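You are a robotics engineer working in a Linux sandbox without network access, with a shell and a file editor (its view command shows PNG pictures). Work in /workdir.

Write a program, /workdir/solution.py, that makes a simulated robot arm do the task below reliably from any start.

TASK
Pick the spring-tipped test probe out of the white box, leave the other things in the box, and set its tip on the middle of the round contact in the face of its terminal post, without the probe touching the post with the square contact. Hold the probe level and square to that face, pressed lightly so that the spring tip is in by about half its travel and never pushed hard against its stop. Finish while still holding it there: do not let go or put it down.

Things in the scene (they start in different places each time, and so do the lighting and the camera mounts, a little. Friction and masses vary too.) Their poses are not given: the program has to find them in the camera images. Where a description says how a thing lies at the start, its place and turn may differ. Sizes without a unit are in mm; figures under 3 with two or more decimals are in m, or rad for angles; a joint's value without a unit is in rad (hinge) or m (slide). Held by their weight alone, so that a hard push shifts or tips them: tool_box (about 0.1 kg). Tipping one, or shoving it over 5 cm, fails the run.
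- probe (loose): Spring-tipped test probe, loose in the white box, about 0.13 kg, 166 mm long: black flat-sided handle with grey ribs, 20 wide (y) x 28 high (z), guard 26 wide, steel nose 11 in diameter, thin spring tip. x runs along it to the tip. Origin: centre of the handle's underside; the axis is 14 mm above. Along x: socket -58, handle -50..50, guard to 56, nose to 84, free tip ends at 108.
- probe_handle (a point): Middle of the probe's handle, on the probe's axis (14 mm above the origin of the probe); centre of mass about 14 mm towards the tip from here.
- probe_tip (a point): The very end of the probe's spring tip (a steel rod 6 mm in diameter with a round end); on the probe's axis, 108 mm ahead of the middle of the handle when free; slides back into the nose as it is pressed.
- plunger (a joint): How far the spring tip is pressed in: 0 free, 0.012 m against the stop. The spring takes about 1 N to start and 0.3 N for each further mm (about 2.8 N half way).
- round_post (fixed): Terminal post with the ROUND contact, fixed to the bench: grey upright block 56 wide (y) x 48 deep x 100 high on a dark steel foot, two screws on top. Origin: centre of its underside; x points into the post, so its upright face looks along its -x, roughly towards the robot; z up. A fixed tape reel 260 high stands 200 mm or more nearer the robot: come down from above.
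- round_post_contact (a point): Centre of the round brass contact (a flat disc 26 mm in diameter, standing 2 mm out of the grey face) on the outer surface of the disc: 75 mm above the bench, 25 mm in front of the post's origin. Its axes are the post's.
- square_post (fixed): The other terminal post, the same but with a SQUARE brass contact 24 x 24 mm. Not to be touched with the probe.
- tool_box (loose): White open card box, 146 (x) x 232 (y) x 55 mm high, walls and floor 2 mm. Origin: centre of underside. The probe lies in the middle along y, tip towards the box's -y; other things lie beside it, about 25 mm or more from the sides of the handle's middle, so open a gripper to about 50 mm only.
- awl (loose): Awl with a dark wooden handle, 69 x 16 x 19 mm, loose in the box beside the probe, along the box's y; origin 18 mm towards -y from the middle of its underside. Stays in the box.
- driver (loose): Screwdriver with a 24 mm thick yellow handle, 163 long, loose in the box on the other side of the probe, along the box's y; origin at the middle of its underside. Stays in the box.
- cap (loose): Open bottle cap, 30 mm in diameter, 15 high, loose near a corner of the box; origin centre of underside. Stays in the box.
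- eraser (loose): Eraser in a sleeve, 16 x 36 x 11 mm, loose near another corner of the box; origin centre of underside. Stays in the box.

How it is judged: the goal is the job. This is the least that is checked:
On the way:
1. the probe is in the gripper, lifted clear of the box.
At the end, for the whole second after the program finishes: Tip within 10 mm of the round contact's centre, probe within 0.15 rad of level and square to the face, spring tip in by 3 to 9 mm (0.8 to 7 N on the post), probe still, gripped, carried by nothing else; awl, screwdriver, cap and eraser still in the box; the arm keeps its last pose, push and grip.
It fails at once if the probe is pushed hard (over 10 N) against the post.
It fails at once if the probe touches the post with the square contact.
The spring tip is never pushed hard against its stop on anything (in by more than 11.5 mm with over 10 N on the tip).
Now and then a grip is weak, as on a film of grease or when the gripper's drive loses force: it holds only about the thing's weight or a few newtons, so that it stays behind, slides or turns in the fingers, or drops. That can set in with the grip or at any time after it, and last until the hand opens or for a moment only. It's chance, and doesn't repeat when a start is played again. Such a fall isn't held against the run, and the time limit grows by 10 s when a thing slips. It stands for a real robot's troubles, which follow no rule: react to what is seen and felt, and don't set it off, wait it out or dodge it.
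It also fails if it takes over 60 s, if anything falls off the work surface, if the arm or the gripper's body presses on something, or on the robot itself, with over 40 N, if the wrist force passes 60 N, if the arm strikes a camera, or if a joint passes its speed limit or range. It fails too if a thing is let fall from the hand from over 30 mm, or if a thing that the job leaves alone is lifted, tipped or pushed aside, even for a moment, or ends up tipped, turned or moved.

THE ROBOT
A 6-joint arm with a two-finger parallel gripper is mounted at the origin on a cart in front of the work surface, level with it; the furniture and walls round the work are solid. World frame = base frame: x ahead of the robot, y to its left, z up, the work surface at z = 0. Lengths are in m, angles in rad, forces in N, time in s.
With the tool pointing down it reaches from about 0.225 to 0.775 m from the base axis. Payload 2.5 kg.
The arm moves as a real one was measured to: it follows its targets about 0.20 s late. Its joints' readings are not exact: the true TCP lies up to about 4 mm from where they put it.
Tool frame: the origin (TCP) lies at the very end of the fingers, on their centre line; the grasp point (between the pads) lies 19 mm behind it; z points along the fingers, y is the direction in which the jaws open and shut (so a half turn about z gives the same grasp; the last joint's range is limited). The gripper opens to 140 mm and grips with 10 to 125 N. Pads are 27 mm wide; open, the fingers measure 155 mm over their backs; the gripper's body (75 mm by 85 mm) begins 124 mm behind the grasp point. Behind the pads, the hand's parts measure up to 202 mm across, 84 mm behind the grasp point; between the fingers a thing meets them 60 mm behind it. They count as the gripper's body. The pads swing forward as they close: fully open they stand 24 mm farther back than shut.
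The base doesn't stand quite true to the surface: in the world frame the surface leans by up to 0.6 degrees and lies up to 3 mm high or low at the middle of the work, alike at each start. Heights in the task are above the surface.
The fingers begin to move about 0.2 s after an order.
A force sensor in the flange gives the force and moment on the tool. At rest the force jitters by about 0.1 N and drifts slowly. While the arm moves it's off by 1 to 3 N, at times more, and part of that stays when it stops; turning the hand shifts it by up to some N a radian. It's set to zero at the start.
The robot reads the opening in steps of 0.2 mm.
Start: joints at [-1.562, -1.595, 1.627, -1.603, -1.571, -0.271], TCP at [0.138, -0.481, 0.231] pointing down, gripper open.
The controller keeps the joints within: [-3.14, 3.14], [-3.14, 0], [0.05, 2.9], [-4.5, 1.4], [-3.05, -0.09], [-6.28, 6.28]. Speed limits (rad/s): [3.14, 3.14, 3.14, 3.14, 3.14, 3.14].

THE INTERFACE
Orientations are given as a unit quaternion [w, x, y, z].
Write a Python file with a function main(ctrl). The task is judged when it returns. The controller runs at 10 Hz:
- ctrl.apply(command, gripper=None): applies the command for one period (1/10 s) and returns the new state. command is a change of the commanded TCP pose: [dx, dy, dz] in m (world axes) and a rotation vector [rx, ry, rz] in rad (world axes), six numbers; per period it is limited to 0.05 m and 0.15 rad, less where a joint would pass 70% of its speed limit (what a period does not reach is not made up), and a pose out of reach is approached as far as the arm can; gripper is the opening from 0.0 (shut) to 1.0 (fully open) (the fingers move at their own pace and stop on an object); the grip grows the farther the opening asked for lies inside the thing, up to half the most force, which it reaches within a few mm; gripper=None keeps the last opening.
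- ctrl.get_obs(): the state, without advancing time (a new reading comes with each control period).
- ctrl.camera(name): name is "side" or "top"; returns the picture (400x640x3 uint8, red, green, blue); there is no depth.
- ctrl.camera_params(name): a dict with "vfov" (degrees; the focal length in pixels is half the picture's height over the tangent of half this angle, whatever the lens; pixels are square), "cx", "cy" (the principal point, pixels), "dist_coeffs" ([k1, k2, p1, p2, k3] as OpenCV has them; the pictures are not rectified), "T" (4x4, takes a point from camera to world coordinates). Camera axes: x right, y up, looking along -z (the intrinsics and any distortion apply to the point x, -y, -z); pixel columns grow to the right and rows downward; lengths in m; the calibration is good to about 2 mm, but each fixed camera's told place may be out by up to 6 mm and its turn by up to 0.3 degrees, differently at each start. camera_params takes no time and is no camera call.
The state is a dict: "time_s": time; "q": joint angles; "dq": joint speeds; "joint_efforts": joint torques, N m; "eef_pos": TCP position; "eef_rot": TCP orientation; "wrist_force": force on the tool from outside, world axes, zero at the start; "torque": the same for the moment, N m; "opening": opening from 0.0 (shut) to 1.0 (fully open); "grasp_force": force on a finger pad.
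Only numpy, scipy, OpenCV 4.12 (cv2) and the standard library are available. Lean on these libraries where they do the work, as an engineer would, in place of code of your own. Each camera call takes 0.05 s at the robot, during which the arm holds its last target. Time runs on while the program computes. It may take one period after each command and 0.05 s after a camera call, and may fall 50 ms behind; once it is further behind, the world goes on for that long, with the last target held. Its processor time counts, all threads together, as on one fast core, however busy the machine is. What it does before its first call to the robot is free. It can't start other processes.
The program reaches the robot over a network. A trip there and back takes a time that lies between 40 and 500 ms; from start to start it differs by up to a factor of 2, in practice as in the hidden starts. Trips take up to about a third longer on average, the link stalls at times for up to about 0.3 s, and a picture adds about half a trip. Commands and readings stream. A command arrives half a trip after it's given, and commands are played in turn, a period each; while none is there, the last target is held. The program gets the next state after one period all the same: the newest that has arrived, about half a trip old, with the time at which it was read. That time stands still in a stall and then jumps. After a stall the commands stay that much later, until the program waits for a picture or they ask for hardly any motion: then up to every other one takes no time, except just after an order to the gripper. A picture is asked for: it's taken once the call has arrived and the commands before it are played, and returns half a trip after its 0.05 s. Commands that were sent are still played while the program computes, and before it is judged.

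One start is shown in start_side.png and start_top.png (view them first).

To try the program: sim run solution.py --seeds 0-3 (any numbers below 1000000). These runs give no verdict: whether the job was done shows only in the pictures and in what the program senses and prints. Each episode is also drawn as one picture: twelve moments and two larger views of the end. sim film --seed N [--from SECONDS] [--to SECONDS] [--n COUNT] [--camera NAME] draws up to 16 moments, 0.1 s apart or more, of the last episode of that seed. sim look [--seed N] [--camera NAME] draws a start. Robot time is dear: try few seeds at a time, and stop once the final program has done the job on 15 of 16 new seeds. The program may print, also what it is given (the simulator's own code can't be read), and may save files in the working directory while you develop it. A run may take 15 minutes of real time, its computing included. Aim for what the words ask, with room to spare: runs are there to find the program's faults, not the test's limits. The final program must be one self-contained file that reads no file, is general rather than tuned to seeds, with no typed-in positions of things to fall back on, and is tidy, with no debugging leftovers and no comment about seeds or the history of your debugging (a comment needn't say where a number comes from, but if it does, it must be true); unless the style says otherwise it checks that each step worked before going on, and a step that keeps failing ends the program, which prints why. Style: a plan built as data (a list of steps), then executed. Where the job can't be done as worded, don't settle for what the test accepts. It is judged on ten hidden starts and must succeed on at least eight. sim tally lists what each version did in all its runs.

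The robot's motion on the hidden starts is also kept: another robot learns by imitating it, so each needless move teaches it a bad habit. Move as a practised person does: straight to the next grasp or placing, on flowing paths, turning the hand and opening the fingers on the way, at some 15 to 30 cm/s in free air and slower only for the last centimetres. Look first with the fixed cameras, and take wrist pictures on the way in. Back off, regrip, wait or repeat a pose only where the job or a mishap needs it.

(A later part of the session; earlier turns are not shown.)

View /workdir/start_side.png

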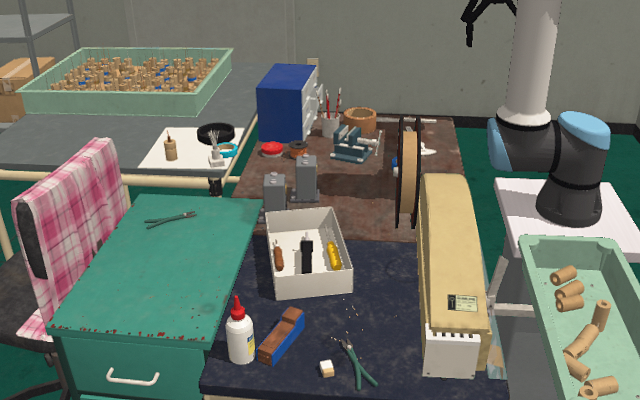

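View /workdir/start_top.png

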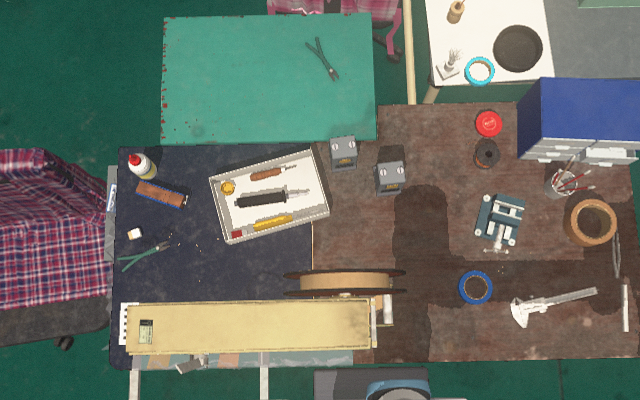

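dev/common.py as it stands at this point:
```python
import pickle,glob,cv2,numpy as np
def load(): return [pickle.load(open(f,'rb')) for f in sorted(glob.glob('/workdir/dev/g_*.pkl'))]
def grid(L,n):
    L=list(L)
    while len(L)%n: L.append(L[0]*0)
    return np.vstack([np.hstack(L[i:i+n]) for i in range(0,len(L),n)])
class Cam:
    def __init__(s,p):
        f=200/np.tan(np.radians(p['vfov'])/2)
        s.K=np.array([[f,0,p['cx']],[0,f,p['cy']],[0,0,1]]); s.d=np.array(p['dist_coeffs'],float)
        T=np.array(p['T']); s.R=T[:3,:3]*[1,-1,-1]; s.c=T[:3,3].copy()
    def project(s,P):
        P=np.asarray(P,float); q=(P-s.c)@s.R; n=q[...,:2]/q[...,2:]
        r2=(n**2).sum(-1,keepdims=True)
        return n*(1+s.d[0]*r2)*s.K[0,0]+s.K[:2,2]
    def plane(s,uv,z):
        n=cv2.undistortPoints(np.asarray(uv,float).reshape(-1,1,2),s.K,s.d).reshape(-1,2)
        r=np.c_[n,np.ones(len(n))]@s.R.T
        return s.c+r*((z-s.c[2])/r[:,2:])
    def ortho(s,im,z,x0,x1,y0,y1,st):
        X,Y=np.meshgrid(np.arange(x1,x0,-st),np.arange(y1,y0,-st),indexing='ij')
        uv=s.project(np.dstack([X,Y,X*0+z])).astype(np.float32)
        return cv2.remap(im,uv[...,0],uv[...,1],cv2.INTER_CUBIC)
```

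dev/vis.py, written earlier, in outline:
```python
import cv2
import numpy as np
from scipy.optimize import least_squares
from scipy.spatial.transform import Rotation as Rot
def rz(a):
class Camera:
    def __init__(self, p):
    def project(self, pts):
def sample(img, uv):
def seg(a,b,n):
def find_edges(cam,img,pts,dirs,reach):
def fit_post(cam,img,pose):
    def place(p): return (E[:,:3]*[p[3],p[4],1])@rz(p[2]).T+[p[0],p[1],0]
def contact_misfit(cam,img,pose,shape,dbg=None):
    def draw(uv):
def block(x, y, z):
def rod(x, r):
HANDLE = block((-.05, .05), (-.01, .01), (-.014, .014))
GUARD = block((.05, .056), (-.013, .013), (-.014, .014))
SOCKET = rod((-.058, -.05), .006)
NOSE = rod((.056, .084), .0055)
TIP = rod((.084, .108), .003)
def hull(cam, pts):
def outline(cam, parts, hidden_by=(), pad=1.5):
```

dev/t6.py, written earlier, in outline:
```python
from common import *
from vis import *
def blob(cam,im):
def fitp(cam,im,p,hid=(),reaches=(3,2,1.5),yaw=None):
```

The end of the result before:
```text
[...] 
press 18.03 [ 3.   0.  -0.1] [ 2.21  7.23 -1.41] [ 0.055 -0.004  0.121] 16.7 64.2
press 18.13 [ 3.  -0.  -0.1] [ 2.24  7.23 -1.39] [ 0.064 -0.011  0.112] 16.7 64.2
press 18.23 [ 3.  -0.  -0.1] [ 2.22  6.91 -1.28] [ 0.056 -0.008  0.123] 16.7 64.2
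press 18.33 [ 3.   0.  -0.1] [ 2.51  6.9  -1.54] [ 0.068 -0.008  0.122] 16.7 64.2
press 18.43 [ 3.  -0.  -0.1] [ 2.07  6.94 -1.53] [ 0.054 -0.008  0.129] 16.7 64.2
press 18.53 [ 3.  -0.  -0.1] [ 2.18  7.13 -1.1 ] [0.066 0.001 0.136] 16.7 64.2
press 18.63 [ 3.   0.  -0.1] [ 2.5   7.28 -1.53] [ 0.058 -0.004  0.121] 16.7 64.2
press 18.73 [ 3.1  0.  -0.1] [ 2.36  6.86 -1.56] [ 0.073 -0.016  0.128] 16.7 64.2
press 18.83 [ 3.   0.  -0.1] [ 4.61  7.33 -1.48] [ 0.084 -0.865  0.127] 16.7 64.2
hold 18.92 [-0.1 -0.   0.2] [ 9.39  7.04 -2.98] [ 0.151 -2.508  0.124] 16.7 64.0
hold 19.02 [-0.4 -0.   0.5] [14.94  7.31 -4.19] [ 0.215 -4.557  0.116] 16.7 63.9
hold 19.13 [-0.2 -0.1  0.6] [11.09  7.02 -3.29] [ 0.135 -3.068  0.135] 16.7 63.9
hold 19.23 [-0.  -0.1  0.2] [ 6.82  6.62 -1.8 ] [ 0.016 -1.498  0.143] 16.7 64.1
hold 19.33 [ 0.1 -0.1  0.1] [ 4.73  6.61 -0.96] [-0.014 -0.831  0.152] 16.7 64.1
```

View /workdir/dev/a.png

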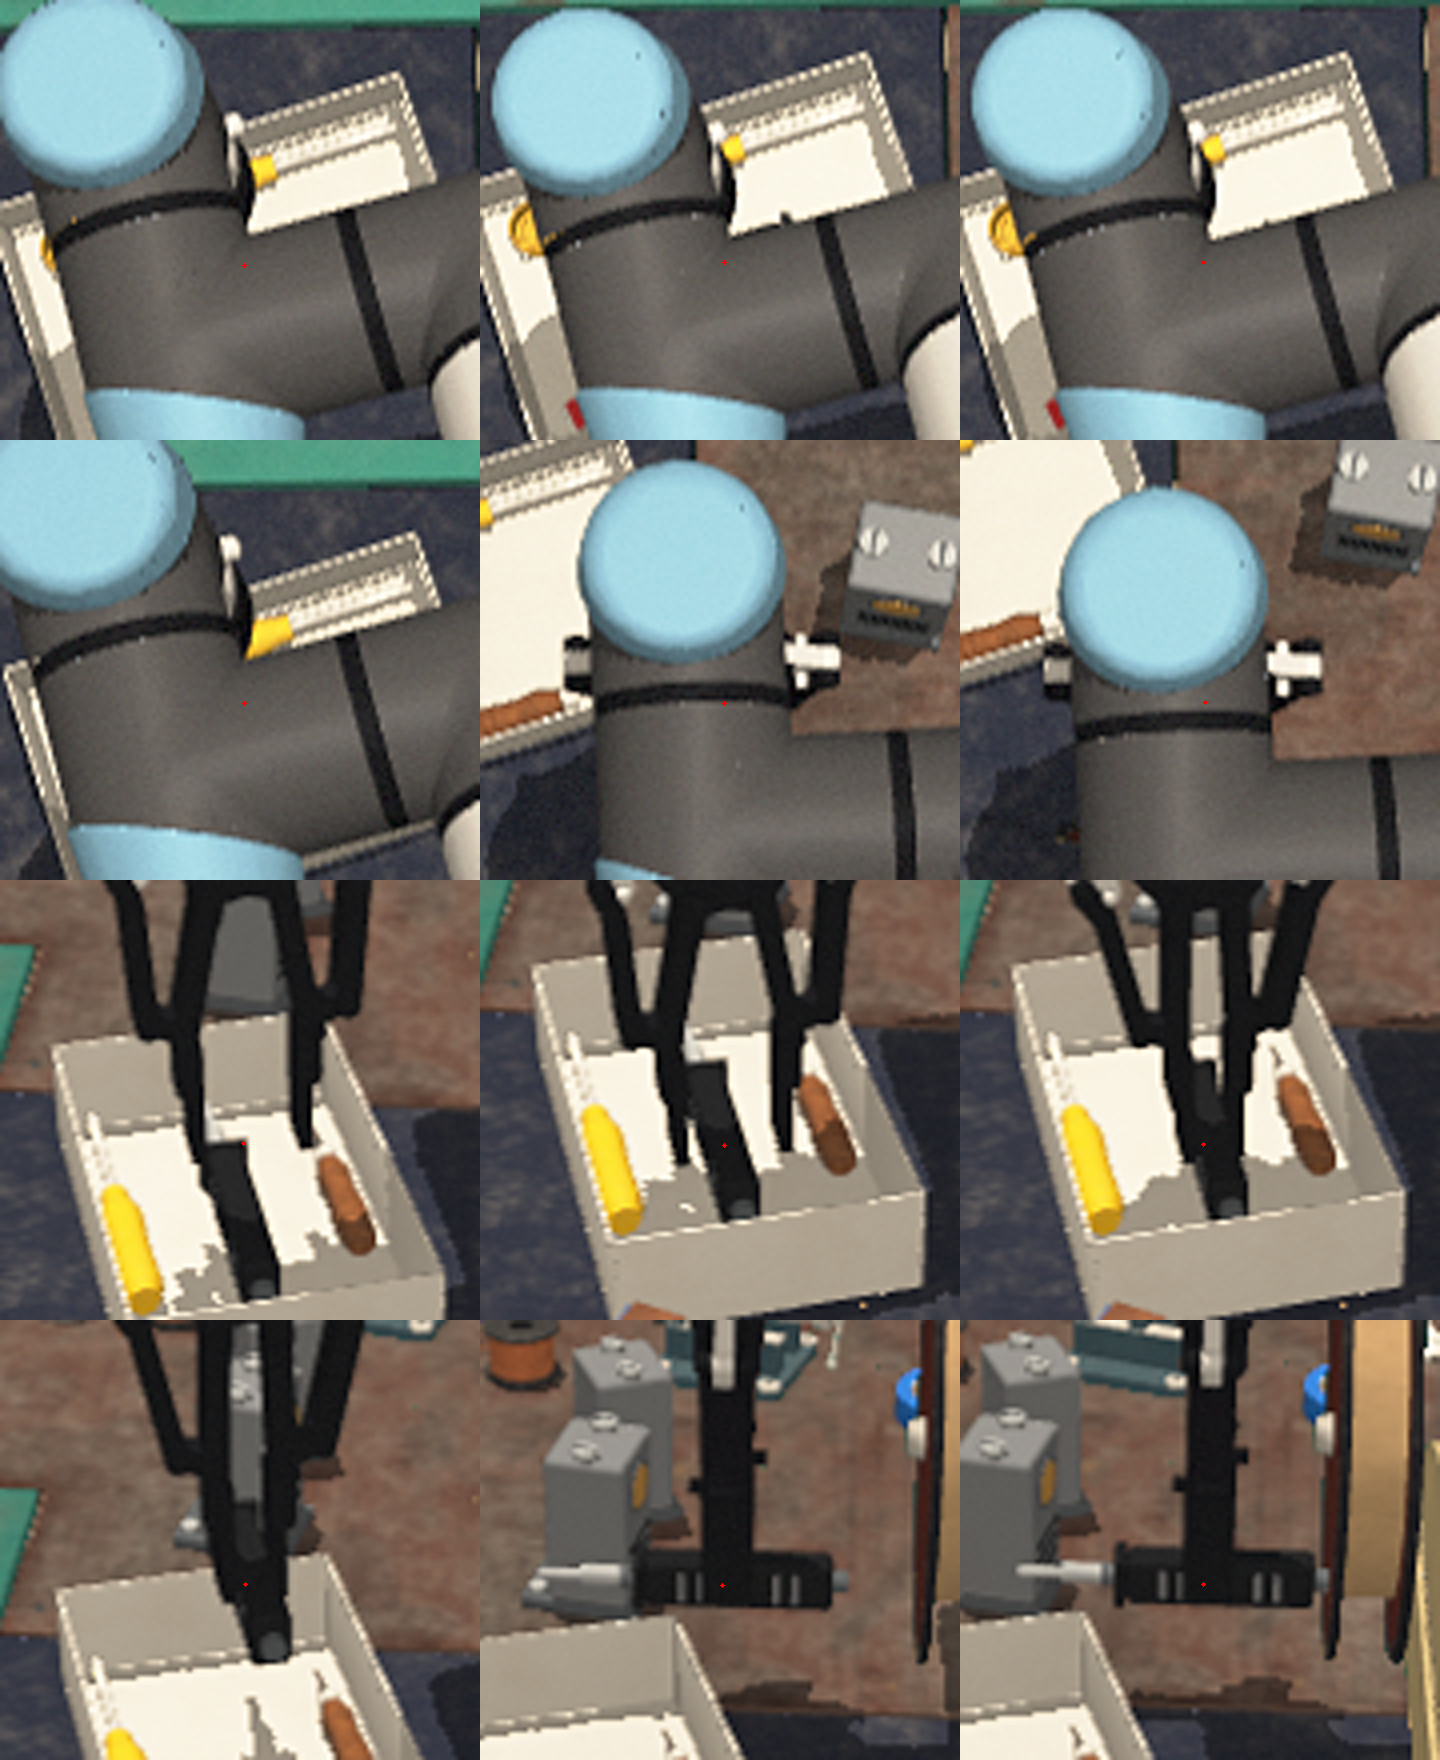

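```bash
cd /workdir/dev; cat > t7.py <<'E'
from common import *
from vis import *
R=[]
for n in(0,1):
    d=pickle.load(open('e_%d.pkl'%n,'rb'));cam=Camera(d['top_p'])
    for p in d['pics'][1:]:
        im=p['top'].astype(np.float32);e=p['top_o']['eef_pos']
        c=cam.project(e+[0,0,.44]);b=im[...,2]-im[...,0]
        m=((b>30)&(im[...,2]>110)&(im[...,2]>im[...,1])).astype(np.uint8)
        N,lab,st,ce=cv2.connectedComponentsWithStats(m);k=lab[int(c[1]),int(c[0])]
        ct=max(cv2.findContours((lab==k).astype(np.uint8),0,1)[0],key=len);el=cv2.fitEllipse(ct)
        print(n,p['tag'],e.round(3),ce[k].round(1),np.round(el[1],1),st[k,4]);R.append((n,cam,e,ce[k],np.sqrt(st[k,4]/np.pi)))
def res(x): return np.concatenate([cam.project(e+[x[1+2*n],x[2+2*n],x[0]])-c for n,cam,e,c,r in R])
r=least_squares(res,[.44,0,0,0,0]);print(r.x,r.fun.round(2))
print([round(rr*((e+[0,0,r.x[0]]-cam.pos)@cam.R)[2]/cam.K[0,0],4) for n,cam,e,c,rr in R])
from t6 import show
L=[]
def disc(x0,x1,y,z,r):
    t=np.linspace(0,2*np.pi,48,endpoint=False);return np.array([(x,y+r*np.cos(a),z+r*np.sin(a)) for x in(x0,x1) for a in t])
for d in load()[2:4]:
  for n in('top','side'):
    cam=Camera(d[n+'_p'])
    P=[disc(.407,.411,.094,.14,.12),disc(.371,.375,.094,.14,.12),disc(.375,.407,.094,.14,.09)]
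    if n=='top':L.append(show(cam,np.clip(d[n][0]*1.6,0,255).astype(np.uint8),P,[.39,.094,.14],(),75,25,8))
    else:L.append(np.rot90(show(cam,np.clip(d[n][0]*1.6,0,255).astype(np.uint8),P,[.39,.094,.14],(),25,75,8)))
cv2.imwrite('a.png',grid(L,1))
E
python3 t7.py
```

View /workdir/dev/a.png

```text
0 hover [0.553 0.181 0.062] [271.9 154.6] [48.7 49.3] 1957
0 down [0.553 0.181 0.012] [274.  162.4] [46.5 47.3] 1790
0 closed [0.553 0.181 0.012] [274.  162.4] [46.5 47.3] 1789
0 lifted [0.553 0.181 0.122] [269.2 143.9] [51.8 52.6] 2208
0 standoff [ 0.509 -0.045  0.071] [425.7 179.8] [48.5 49.5] 1952
0 end [ 0.533 -0.044  0.071] [423.8 163.5] [48.3 49.2] 1934
1 hover [0.566 0.289 0.062] [204.  144.7] [47.1 50.9] 1944
1 down [0.566 0.289 0.012] [209.7 152.7] [45.6 48.1] 1786
1 closed [0.566 0.289 0.012] [209.8 152.7] [45.5 48.2] 1788
1 lifted [0.566 0.289 0.122] [196.  133.6] [50.3 54.2] 2206
1 standoff [0.512 0.15  0.071] [296.2 176.9] [48.5 49.9] 1966
1 end [0.473 0.15  0.071] [296.5 203. ] [49.  50.3] 2002
[ 3.83488318e-01 -7.20177568e-04  3.11133750e-04 -4.82865231e-03
  4.77103664e-03] [ 0.14 -0.23 -0.04 -0.13 -0.03 -0.37  0.31 -0.19 -0.2   0.37 -0.19  0.54
 -0.19 -0.03  0.05  0.   -0.1  -0.24 -0.3   0.2   0.32  0.14  0.22 -0.11]
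[np.float64(0.0373), np.float64(0.0375), np.float64(0.0375), np.float64(0.0371), np.float64(0.0368), np.float64(0.0368), np.float64(0.0374), np.float64(0.0377), np.float64(0.0378), np.float64(0.0374), np.float64(0.0369), np.float64(0.037)]
```

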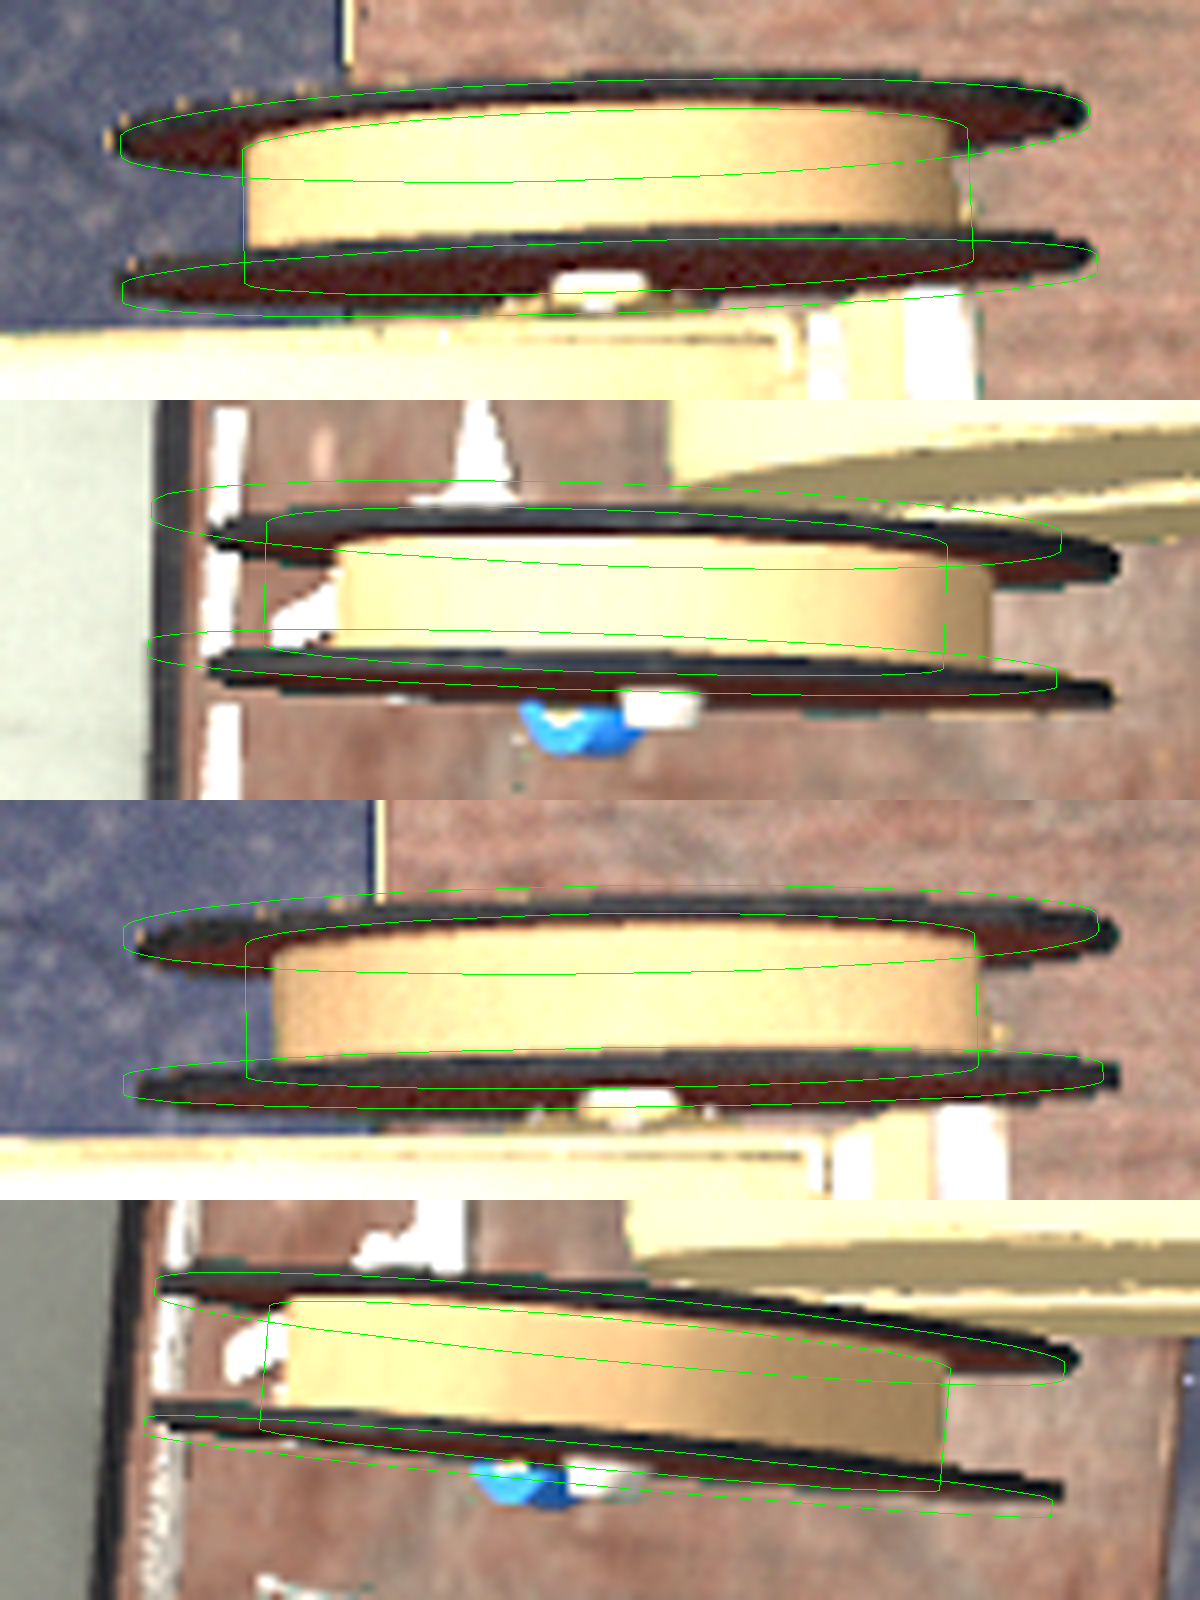

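```bash
cd /workdir; cat > solution.py <<'E'
"""Take the test probe out of the box and hold its tip on the round contact.

Places are kept in the world as the top camera sees it. The hand is tied to that world
by the blue cap on the wrist, the side camera by the two posts. A pose is
[x, y, z, yaw, pitch]: yaw is where the probe's tip points, pitch is positive nose down.
"""
from collections import namedtuple
from itertools import product

import cv2
import numpy as np
from scipy.interpolate import BSpline
from scipy.optimize import least_squares
from scipy.spatial.transform import Rotation
from scipy.special import ndtr

PERIOD = 0.1
TIME_LIMIT = 58.0
FULL_OPENING = 0.140
PICK_OPENING = 0.046
CAP_HEIGHT = 0.3835      # blue wrist cap above the TCP
LEVER = 0.32             # moment at the wrist sensor per newton along the probe
PRELOAD, STIFFNESS = 1.0, 300.0

LYING_Z = 0.016          # axis of the probe lying in the box
GRIP_X = 0.014           # centre of mass, ahead of the handle's middle
GRIP_DEPTH = 0.004       # finger ends below the probe's axis
BALL_X, BALL_R = 0.105, 0.003
CONTACT = np.array([-0.025, 0.0, 0.075])
REEL_Z, REEL_R, REEL_HALF = 0.14, 0.12, 0.020

PRESS = 0.006            # half the spring's travel
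STANDOFF = 0.011
ABOVE = 0.058            # lift over the contact's height that clears the posts
MAX_SKEW, MAX_OFF_CENTRE = 0.07, 0.003
FREE_SPEED, CARRY_SPEED, NEAR_SPEED = 0.30, 0.22, 0.09


class StepFailed(Exception):
    """A step did not work; the plan says what to do about it."""


class Dropped(StepFailed):
    """The probe is not in the hand."""


class Slipped(StepFailed):
    """The probe is in the hand, but not held well."""


class Impossible(Exception):
    """There is no sense in going on."""


# ---------------------------------------------------------------- geometry

def turn(pose):
    return Rotation.from_euler("ZY", np.asarray(pose)[..., 3:5])


def place(points, pose):
    return turn(pose).apply(points) + pose[:3]


def shift(x=0.0, y=0.0, z=0.0, yaw=0.0, pitch=0.0):
    return np.array([x, y, z, yaw, pitch])


def block(xs, ys, zs):
    return np.array(list(product(xs, ys, zs)), float)


def rod(xs, radius, sides=12):
    angles = np.linspace(0, 2 * np.pi, sides, endpoint=False)
    return np.array([(x, radius * np.cos(a), radius * np.sin(a)) for x in xs for a in angles])


def hand_for(probe, hold):
    """Hand pose that puts the probe at a pose; hold is the probe's pose in the hand."""
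    hand = probe - shift(pitch=hold[4])
    hand[:3] -= turn(hand).apply(hold[:3])
    return hand


def probe_in(hand, hold):
    return np.r_[place(hold[:3], hand), hand[3], hand[4] + hold[4]]


GOOD_HOLD = shift(x=-GRIP_X, z=GRIP_DEPTH)

# What things look like: convex parts, back to front, with a rough brightness (background 0).
HANDLE = np.vstack([block((-0.05, 0.05), (-0.010, 0.010), (-0.010, 0.010)),
                    block((-0.05, 0.05), (-0.006, 0.006), (-0.014, 0.014))])
PROBE_BODY = [(rod((-0.058, -0.05), 0.006), -0.5), (HANDLE, -1.0),
              (block((0.05, 0.056), (-0.013, 0.013), (-0.014, 0.014)), -1.0)]
PROBE_STEEL = [(rod((0.084, 0.108), 0.003), 0.6), (rod((0.060, 0.084), 0.0055), 0.6)]
POST_BLOCK = block((-0.023, 0.023), (-0.028, 0.028), (0.01, 0.099))
POST_TOP = block((-0.0225, 0.0225), (-0.0265, 0.0265), (0.1,))
SCREW = rod((0.1, 0.103), 0.007)[:, ::-1]
POST = [(POST_BLOCK, 0.2), (POST_TOP, 1.0),
        (SCREW + [0.002, 0.017, 0], 1.7), (SCREW + [0.002, -0.017, 0], 1.7)]
REEL = [(rod((0.015, REEL_HALF), REEL_R, 40), -0.7), (rod((-0.015, 0.015), 0.088, 40), 1.0),
        (rod((-REEL_HALF, -0.015), REEL_R, 40), -0.7)]
CONTACT_SHAPES = (rod((0, 0.001), 0.013, 32) + CONTACT,
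                  block((0, 0.001), (-0.012, 0.012), (-0.012, 0.012)) + CONTACT)
FINGERS = block((-0.015, 0.015), (-0.02, 0.02), (0.019, 0.15))

# The room that the hand and the held probe take up: balls [x, y, z, radius] round the TCP.
HAND_BALLS = np.array(
    [(x, y, z, 0.004) for x in (-0.01, 0, 0.01) for y in (-0.0145, 0.0145) for z in (0.004, 0.025)]
    + [(0, y * w, z, 0.018) for y in (-1, 1) for w, z in ((0.022, 0.07), (0.04, 0.11), (0.05, 0.15))]
    + [(0, 0, z, 0.046) for z in (0.17, 0.21, 0.25)])
PROBE_BALLS = np.array(
    [(x, 0, z, 0.010) for x in np.linspace(-0.041, 0.04, 10) for z in (-0.004, 0.004)]
    + [(0.053, y, 0, 0.004) for y in (-0.009, 0.009)]
    + [(x, y, 0, 0.003) for x in (-0.055, 0.07, 0.081) for y in (-0.003, 0.003)]
    + [(BALL_X, 0, 0, BALL_R)]) + np.r_[GOOD_HOLD[:3], 0]
LOADED_BALLS = np.vstack([HAND_BALLS, PROBE_BALLS])


def balls_at(hands, balls):
    hands = np.atleast_2d(hands)
    return np.einsum("nij,kj->nki", turn(hands).as_matrix(), balls[:, :3]) + hands[:, None, :3]


def outside(excess):
    """Signed distance to a solid, from how far a point lies beyond each pair of its sides."""
    return np.linalg.norm(np.maximum(excess, 0), axis=-1) + np.minimum(excess.max(-1), 0)


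def gap_to_post(post, hands, balls=LOADED_BALLS):
    local = (balls_at(hands, balls) - post[:3]) @ turn(post).as_matrix()
    return (outside(abs(local) - [0.025, 0.028, 0.104]) - balls[:, 3]).min()


def gap_to_reel(reel, hands, balls=LOADED_BALLS):
    local = balls_at(hands, balls) - reel[:3]
    cylindrical = np.stack([abs(local[..., 0]), np.hypot(local[..., 1], local[..., 2])], -1)
    flanges = outside(cylindrical - [REEL_HALF, REEL_R])
    hub = outside(cylindrical - [REEL_HALF + 0.010, 0.013])
    return (np.minimum(flanges, hub) - balls[:, 3]).min()


def curve(poses, count=120):
    """A smooth path from the first pose to the last that rounds off those between."""
    degree = min(2, len(poses) - 1)
    knots = np.r_[[0] * degree, np.linspace(0, 1, len(poses) - degree + 1), [1] * degree]
    return BSpline(knots, np.array(poses), degree)(np.linspace(0, 1, count))


# ---------------------------------------------------------------- vision

class Camera:
    def __init__(self, params):
        self.focal = 200 / np.tan(np.radians(params["vfov"]) / 2)
        self.centre = np.array([params["cx"], params["cy"]], float)
        self.distortion = np.array(params["dist_coeffs"], float)
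        pose = np.array(params["T"], float)
        self.axes, self.position = pose[:3, :3] * [1, -1, -1], pose[:3, 3]

    def matrix(self):
        return np.array([[self.focal, 0, self.centre[0]], [0, self.focal, self.centre[1]], [0, 0, 1]])

    def project(self, points):
        local = (np.reshape(points, (-1, 3)) - self.position) @ self.axes
        pixels, _ = cv2.projectPoints(local, np.zeros(3), np.zeros(3), self.matrix(), self.distortion)
        return pixels.reshape(np.shape(points)[:-1] + (2,))

    def on_plane(self, pixel, point, normal=(0, 0, 1)):
        """Where a pixel's ray meets the plane through a point."""
        flat = cv2.undistortPoints(np.reshape(pixel, (1, 1, 2)).astype(float), self.matrix(), self.distortion)
        ray = self.axes @ np.r_[flat.ravel(), 1]
        return self.position + ray * ((point - self.position) @ normal) / (ray @ normal)


def brightness(picture):
    return np.log(picture.max(2).astype(np.float32) + 15)


def greyness(picture):
    return 2 * picture.min(2).astype(np.float32) - picture.max(2)


def yellowness(picture):
    warm = picture[..., :2].mean(2, dtype=np.float32)
    return (warm - picture[..., 2]) / (warm + 20)


def posed(model, pose):
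    rotation = turn(pose).as_matrix()
    return [(points @ rotation.T + pose[:3], tone) for points, tone in model]


def beyond_outline(camera, points, pixels):
    """How far each pixel lies outside the outline of a convex part (negative inside)."""
    hull = cv2.convexHull(camera.project(points).astype(np.float32))[:, 0]
    sides = np.roll(hull, -1, 0) - hull
    normals = sides[:, ::-1] * [1, -1] / np.maximum(np.linalg.norm(sides, axis=1), 1e-9)[:, None]
    return (pixels @ normals.T - (hull * normals).sum(1)).max(1)


def coverage(camera, parts, pixels, blur=0.6):
    """The share of each pixel that each part fills, later parts hiding earlier ones."""
    shares, free = [], 1.0
    for points, _ in parts[::-1]:
        shares.insert(0, free * ndtr(-beyond_outline(camera, points, pixels) / blur))
        free = free - shares[0]
    return np.stack(shares, 1)


def pixels_round(camera, parts, margin, hidden=()):
    """The pixels on or near the parts, less those that something else may cover."""
    corners = camera.project(np.vstack([points for points, _ in parts]))
    low = np.clip(corners.min(0) - margin, 0, [638, 398]).astype(int)
    high = np.clip(corners.max(0) + margin + 1, 1, [640, 400]).astype(int)
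    pixels = np.mgrid[low[0]:high[0], low[1]:high[1]].reshape(2, -1).T
    keep = np.min([beyond_outline(camera, points, pixels) for points, _ in parts], 0) < margin
    for points in hidden:
        keep &= beyond_outline(camera, points, pixels) > 1
    return pixels[keep]


def correlate(camera, image, parts, reach, hidden=()):
    """Slide the parts' look over the image. Returns a square map of scores, centred on no shift."""
    pixels = pixels_round(camera, parts, 4, hidden)
    low = pixels.min(0)
    width, height = pixels.max(0) - low + 1
    template, mask = np.zeros((2, height, width), np.float32)
    columns, rows = (pixels - low).T
    template[rows, columns] = coverage(camera, parts, pixels) @ [tone for _, tone in parts]
    mask[rows, columns] = 1
    size = (int(width + 2 * reach), int(height + 2 * reach))
    window = cv2.getRectSubPix(image, size, tuple(low + [(width - 1) / 2, (height - 1) / 2]))
    scores = cv2.matchTemplate(window, template, cv2.TM_CCOEFF_NORMED, mask=mask)
    return np.where(abs(scores) <= 1, scores, 0)


def peak(scores):
    _, score, _, where = cv2.minMaxLoc(scores)
    return score, np.array(where) - len(scores) // 2


def search(camera, image, model, poses, reach, normal=(0, 0, 1), hidden=()):
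    """The best match of a model slid from any of the poses within a plane: (score, pose)."""
    found = []
    for pose in poses:
        score, offset = peak(correlate(camera, image, posed(model, pose), reach, hidden))
        point = camera.on_plane(camera.project(pose[:3]) + offset, pose[:3], normal)
        found.append((score, np.r_[point, pose[3:]]))
    return max(found, key=lambda match: match[0])


def refine(camera, image, model, pose, freedoms, hidden=(), pixels=None, blur=0.6):
    """Fit a pose to a fraction of a pixel, each part being of any even tone: (misfit, pose).

    freedoms are the changes of pose allowed, each worth about a pixel.
    """
    if pixels is None:
        pixels = pixels_round(camera, posed(model, pose), 3, hidden)
    seen = image[pixels[:, 1], pixels[:, 0]]
    seen = seen / np.ptp(np.percentile(seen, [20, 92]))

    def residuals(amounts):
        shares = coverage(camera, posed(model, pose + (amounts - 1) @ freedoms), pixels, blur)
        basis = np.c_[shares, np.ones(len(pixels))]
        return basis @ np.linalg.lstsq(basis, seen, rcond=1e-3)[0] - seen

    freedoms = np.array(freedoms)
    fit = least_squares(residuals, np.ones(len(freedoms)), diff_step=0.05, loss="soft_l1",
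                        f_scale=0.1, ftol=1e-3, max_nfev=12)
    return fit.cost, pose + (fit.x - 1) @ freedoms


ON_BENCH = (shift(x=0.002), shift(y=0.002), shift(yaw=0.04))
IN_REACH = shift(x=0.58)     # searches spread over the bench from here


def find_posts(camera, picture):
    """The two posts in the top picture."""
    image, posts = greyness(picture), []
    start = IN_REACH + shift(y=-0.04)
    origin = camera.project(start[:3] + [0, 0, 0.1])
    yaws = np.arange(-0.9, 0.91, 0.15)
    scores = np.array([correlate(camera, image, posed(POST[1:], start + shift(yaw=yaw)), 105) for yaw in yaws])
    for _ in range(2):
        score, offset = peak(scores.max(0))
        if score < 0.7:
            raise StepFailed("the two posts are not both to be seen")
        column, row = offset + 105
        x, y, _ = camera.on_plane(origin + offset, np.array([0, 0, 0.1]))
        pose = shift(x, y, yaw=yaws[scores[:, row, column].argmax()])
        for _ in range(2):
            pixels = pixels_round(camera, posed(POST[1:], pose), 2)
            _, pose = refine(camera, image, POST, pose, ON_BENCH, pixels=pixels)
        posts.append(pose)
        scores[:, max(row - 25, 0):row + 25, max(column - 25, 0):column + 25] = 0
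    return posts


def roundness(camera, picture, post):
    """How much better a disc than a square explains the brass on a post's face."""
    face = block((0.001,), (-0.019, 0.019), (-0.02, 0.02)) + CONTACT
    pixels = pixels_round(camera, posed([(face, 0)], post), 1)
    image = yellowness(picture)
    disc, square = (refine(camera, image, [(shape, 1)], post, ON_BENCH[:2], pixels=pixels, blur=0.5)[0]
                    for shape in CONTACT_SHAPES)
    return square - disc


def find_reel(camera, picture):
    image = brightness(picture)
    score, pose = search(camera, image, REEL, [shift(x=0.4, z=REEL_Z)], 90)
    if score < 0.6:
        raise StepFailed("the tape reel is not to be seen")
    near_side = pixels_round(camera, posed(REEL[:1], pose), 3)
    return refine(camera, image, REEL, pose, ON_BENCH[:2], pixels=near_side)[1]


def find_lying_probe(camera, picture, around, yaws, reach):
    image = brightness(picture)
    starts = [shift(*around[:2], LYING_Z, yaw) for yaw in yaws]
    score, pose = search(camera, image, PROBE_BODY, starts, reach)
    if score < 0.7:
        raise StepFailed("the probe is not to be seen")
    for _ in range(2):
        _, pose = refine(camera, image, PROBE_BODY, pose, ON_BENCH)
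    return pose


def find_held_probe(camera, picture, hand, hold, pitches):
    """The held probe in the side picture. The jaws keep it in the hand's middle plane."""
    image, model = brightness(picture), PROBE_BODY + PROBE_STEEL
    along, across, _ = turn(hand * [1, 1, 1, 1, 0]).as_matrix().T
    hidden = [place(FINGERS, hand)]
    starts = [probe_in(hand, hold + shift(pitch=pitch)) for pitch in pitches]
    score, pose = search(camera, image, model, starts, 16, across, hidden)
    freedoms = (shift(*0.002 * along), shift(z=0.002), shift(pitch=0.04))
    return score, refine(camera, image, model, pose, freedoms, hidden)[1]


def align_side_camera(camera, picture, posts):
    """Shift the side camera's picture centre so that it sees the posts where the top one does."""
    image = greyness(picture)
    far_to_near = sorted(posts, key=lambda post: -np.linalg.norm(post[:3] - camera.position))
    parts = [part for post in far_to_near for part in posed(POST, post)]
    lower_halves = [place(block((-0.035, 0.035), (-0.035, 0.035), (0, 0.02)), post) for post in posts[:0]]
    score, offset = peak(correlate(camera, image, parts, 12, lower_halves))
    if score < 0.4:
        raise StepFailed("the side camera does not show the posts")
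    camera.centre += offset
    _, moved = refine(camera, image, parts, shift(), (shift(x=0.002), shift(z=0.002)))
    camera.centre += camera.project(posts[0][:3] + moved[:3]) - camera.project(posts[0][:3])
    return score


def find_wrist_cap(camera, picture, expected):
    red, green, blue = picture.astype(int).transpose(2, 0, 1)
    light_blue = ((blue - red > 30) & (blue > 110) & (blue > green)).astype(np.uint8)
    _, labels, stats, centres = cv2.connectedComponentsWithStats(light_blue)
    column, row = np.clip(camera.project(expected), 0, [639, 399]).astype(int)
    label = labels[row, column]
    radius = np.sqrt(stats[label, cv2.CC_STAT_AREA] / np.pi) / camera.focal
    radius *= (expected - camera.position) @ camera.axes[:, 2]
    if label == 0 or not 0.035 < radius < 0.040:
        raise StepFailed("the wrist's blue cap is not to be seen")
    return camera.on_plane(centres[label], expected)
E
cd dev; cat > t8.py <<'E'
import sys;sys.path.insert(0,'..')
from common import load,grid,pickle
from solution import *
import time
cv2.setNumThreads(1)
D=load();PP=pickle.load(open('pp.pkl','rb'));truth=[0,0,0,1,0,0,0,0,1,1,0,1]
for d,p,t in zip(D,PP,truth): d['Q']=p;d['t']=t
D+=pickle.load(open('looks.pkl','rb'))
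def show(cam,im,parts,c,w=40,h=25,S=8):
    u,v=cam.project(c).astype(int)-[w,h]
    o=cv2.resize(im[v:v+2*h,u:u+2*w,::-1],None,fx=S,fy=S,interpolation=cv2.INTER_CUBIC)
    for p,_ in parts: cv2.polylines(o,[((cv2.convexHull(cam.project(p).astype(np.float32))[:,0]-[u,v]+.5)*S).astype(np.int32)],1,(0,255,0))
    return o
if __name__=='__main__':
  L=[];E=[];M=[];out=[]
  for k,d in enumerate(D):
    cam=Camera(d['top_p']);im=d['top'][0];t0=time.process_time()
    P=sorted(find_posts(cam,im),key=lambda p:-p[1]);t1=time.process_time()
    e=[roundness(cam,im,p) for p in P];t2=time.process_time();R=find_reel(cam,im);t3=time.process_time()
    pr=find_lying_probe(cam,im,[.58,.23],np.arange(-2.3,-.8,.12),80);t4=time.process_time()
    t=d['t'];E+=[P[i][[0,1,3]]-d['Q'][i][:3] for i in(0,1)];M.append(e[t]-e[1-t])
    out.append((d.get('seed',k),P[t],P[1-t],R,pr))
    if k<12:
        s=Camera(d['side_p']);c0=s.centre.copy();sc=align_side_camera(s,d['side'][0],P)
        print(k,np.round(e,2),R[:2].round(4),pr[[0,1,3]].round(4),round(sc,2),(s.centre-c0).round(1),np.diff([t0,t1,t2,t3,t4,time.process_time()]).round(2))
        L.append(show(s,d['side'][0],posed(POST,P[0])+posed(POST,P[1]),(P[0]+P[1])[:3]/2+[0,0,.06],45,40,5))
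  print(np.mean(E,0),np.std(E,0),np.abs(E).max(0));print(np.sort(M).round(2))
  print(np.mean([o[3] for o in out],0),np.std([o[3] for o in out],0));pr=np.array([o[4] for o in out]);print(pr.min(0),pr.max(0))
  cv2.imwrite('a.png',grid(L,4));pickle.dump(out,open('scenes.pkl','wb'))
E
OMP_NUM_THREADS=1 python3 t8.py
```

View /workdir/dev/a.png

```text
0 [ 0.17 -0.37] [0.3925 0.0962] [ 0.5601  0.2968 -1.8464] 0.61 [1.3 6.1] [0.27 0.03 0.04 0.14 0.06]
1 [0.12 0.02] [0.3849 0.1024] [ 0.5627  0.3014 -1.2838] 0.74 [-1.3 -0.2] [0.21 0.03 0.04 0.19 0.09]
2 [ 0.28 -0.15] [0.3932 0.0967] [ 0.5667  0.1592 -1.9916] 0.52 [-1.8  5.5] [0.24 0.05 0.05 0.2  0.11]
3 [-0.28  0.14] [0.3892 0.0903] [ 0.6179  0.1824 -1.6132] 0.69 [0.2 0.1] [0.29 0.04 0.06 0.2  0.1 ]
4 [ 0.22 -0.05] [0.3833 0.0984] [ 0.576   0.2294 -1.9663] 0.63 [-4.4  3.4] [0.29 0.04 0.07 0.18 0.09]
5 [ 0.16 -0.16] [0.3874 0.0959] [ 0.5911  0.2871 -1.8653] 0.74 [-1.7  2.3] [0.26 0.04 0.06 0.19 0.08]
6 [ 0.14 -0.03] [0.3889 0.0926] [ 0.5439  0.2296 -1.7077] 0.63 [-0.1  2.6] [0.25 0.04 0.07 0.17 0.1 ]
7 [ 0.18 -0.08] [0.3897 0.0955] [ 0.5537  0.1944 -1.6637] 0.69 [-0.6  1.9] [0.26 0.05 0.05 0.18 0.08]
8 [-0.3   0.27] [0.388  0.0933] [ 0.6118  0.2067 -1.4045] 0.64 [ 0.2 -0.9] [0.25 0.04 0.06 0.18 0.09]
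9 [-0.26  0.11] [0.3953 0.098 ] [ 0.5376  0.2554 -1.256 ] 0.66 [-0.2  6.9] [0.27 0.04 0.06 0.18 0.08]
10 [ 0.14 -0.11] [0.3888 0.0971] [ 0.5676  0.1751 -1.7148] 0.7 [-1.6  4. ] [0.24 0.04 0.05 0.18 0.11]
Traceback (most recent call last):
  File "/workdir/dev/t8.py", line 24, in <module>
    s=Camera(d['side_p']);c0=s.centre.copy();sc=align_side_camera(s,d['side'][0],P)
                                                ~~~~~~~~~~~~~~~~~^^^^^^^^^^^^^^^^^^
  File "/workdir/dev/../solution.py", line 349, in align_side_camera
    raise StepFailed("the side camera does not show the posts")
solution.StepFailed: the side camera does not show the posts
```

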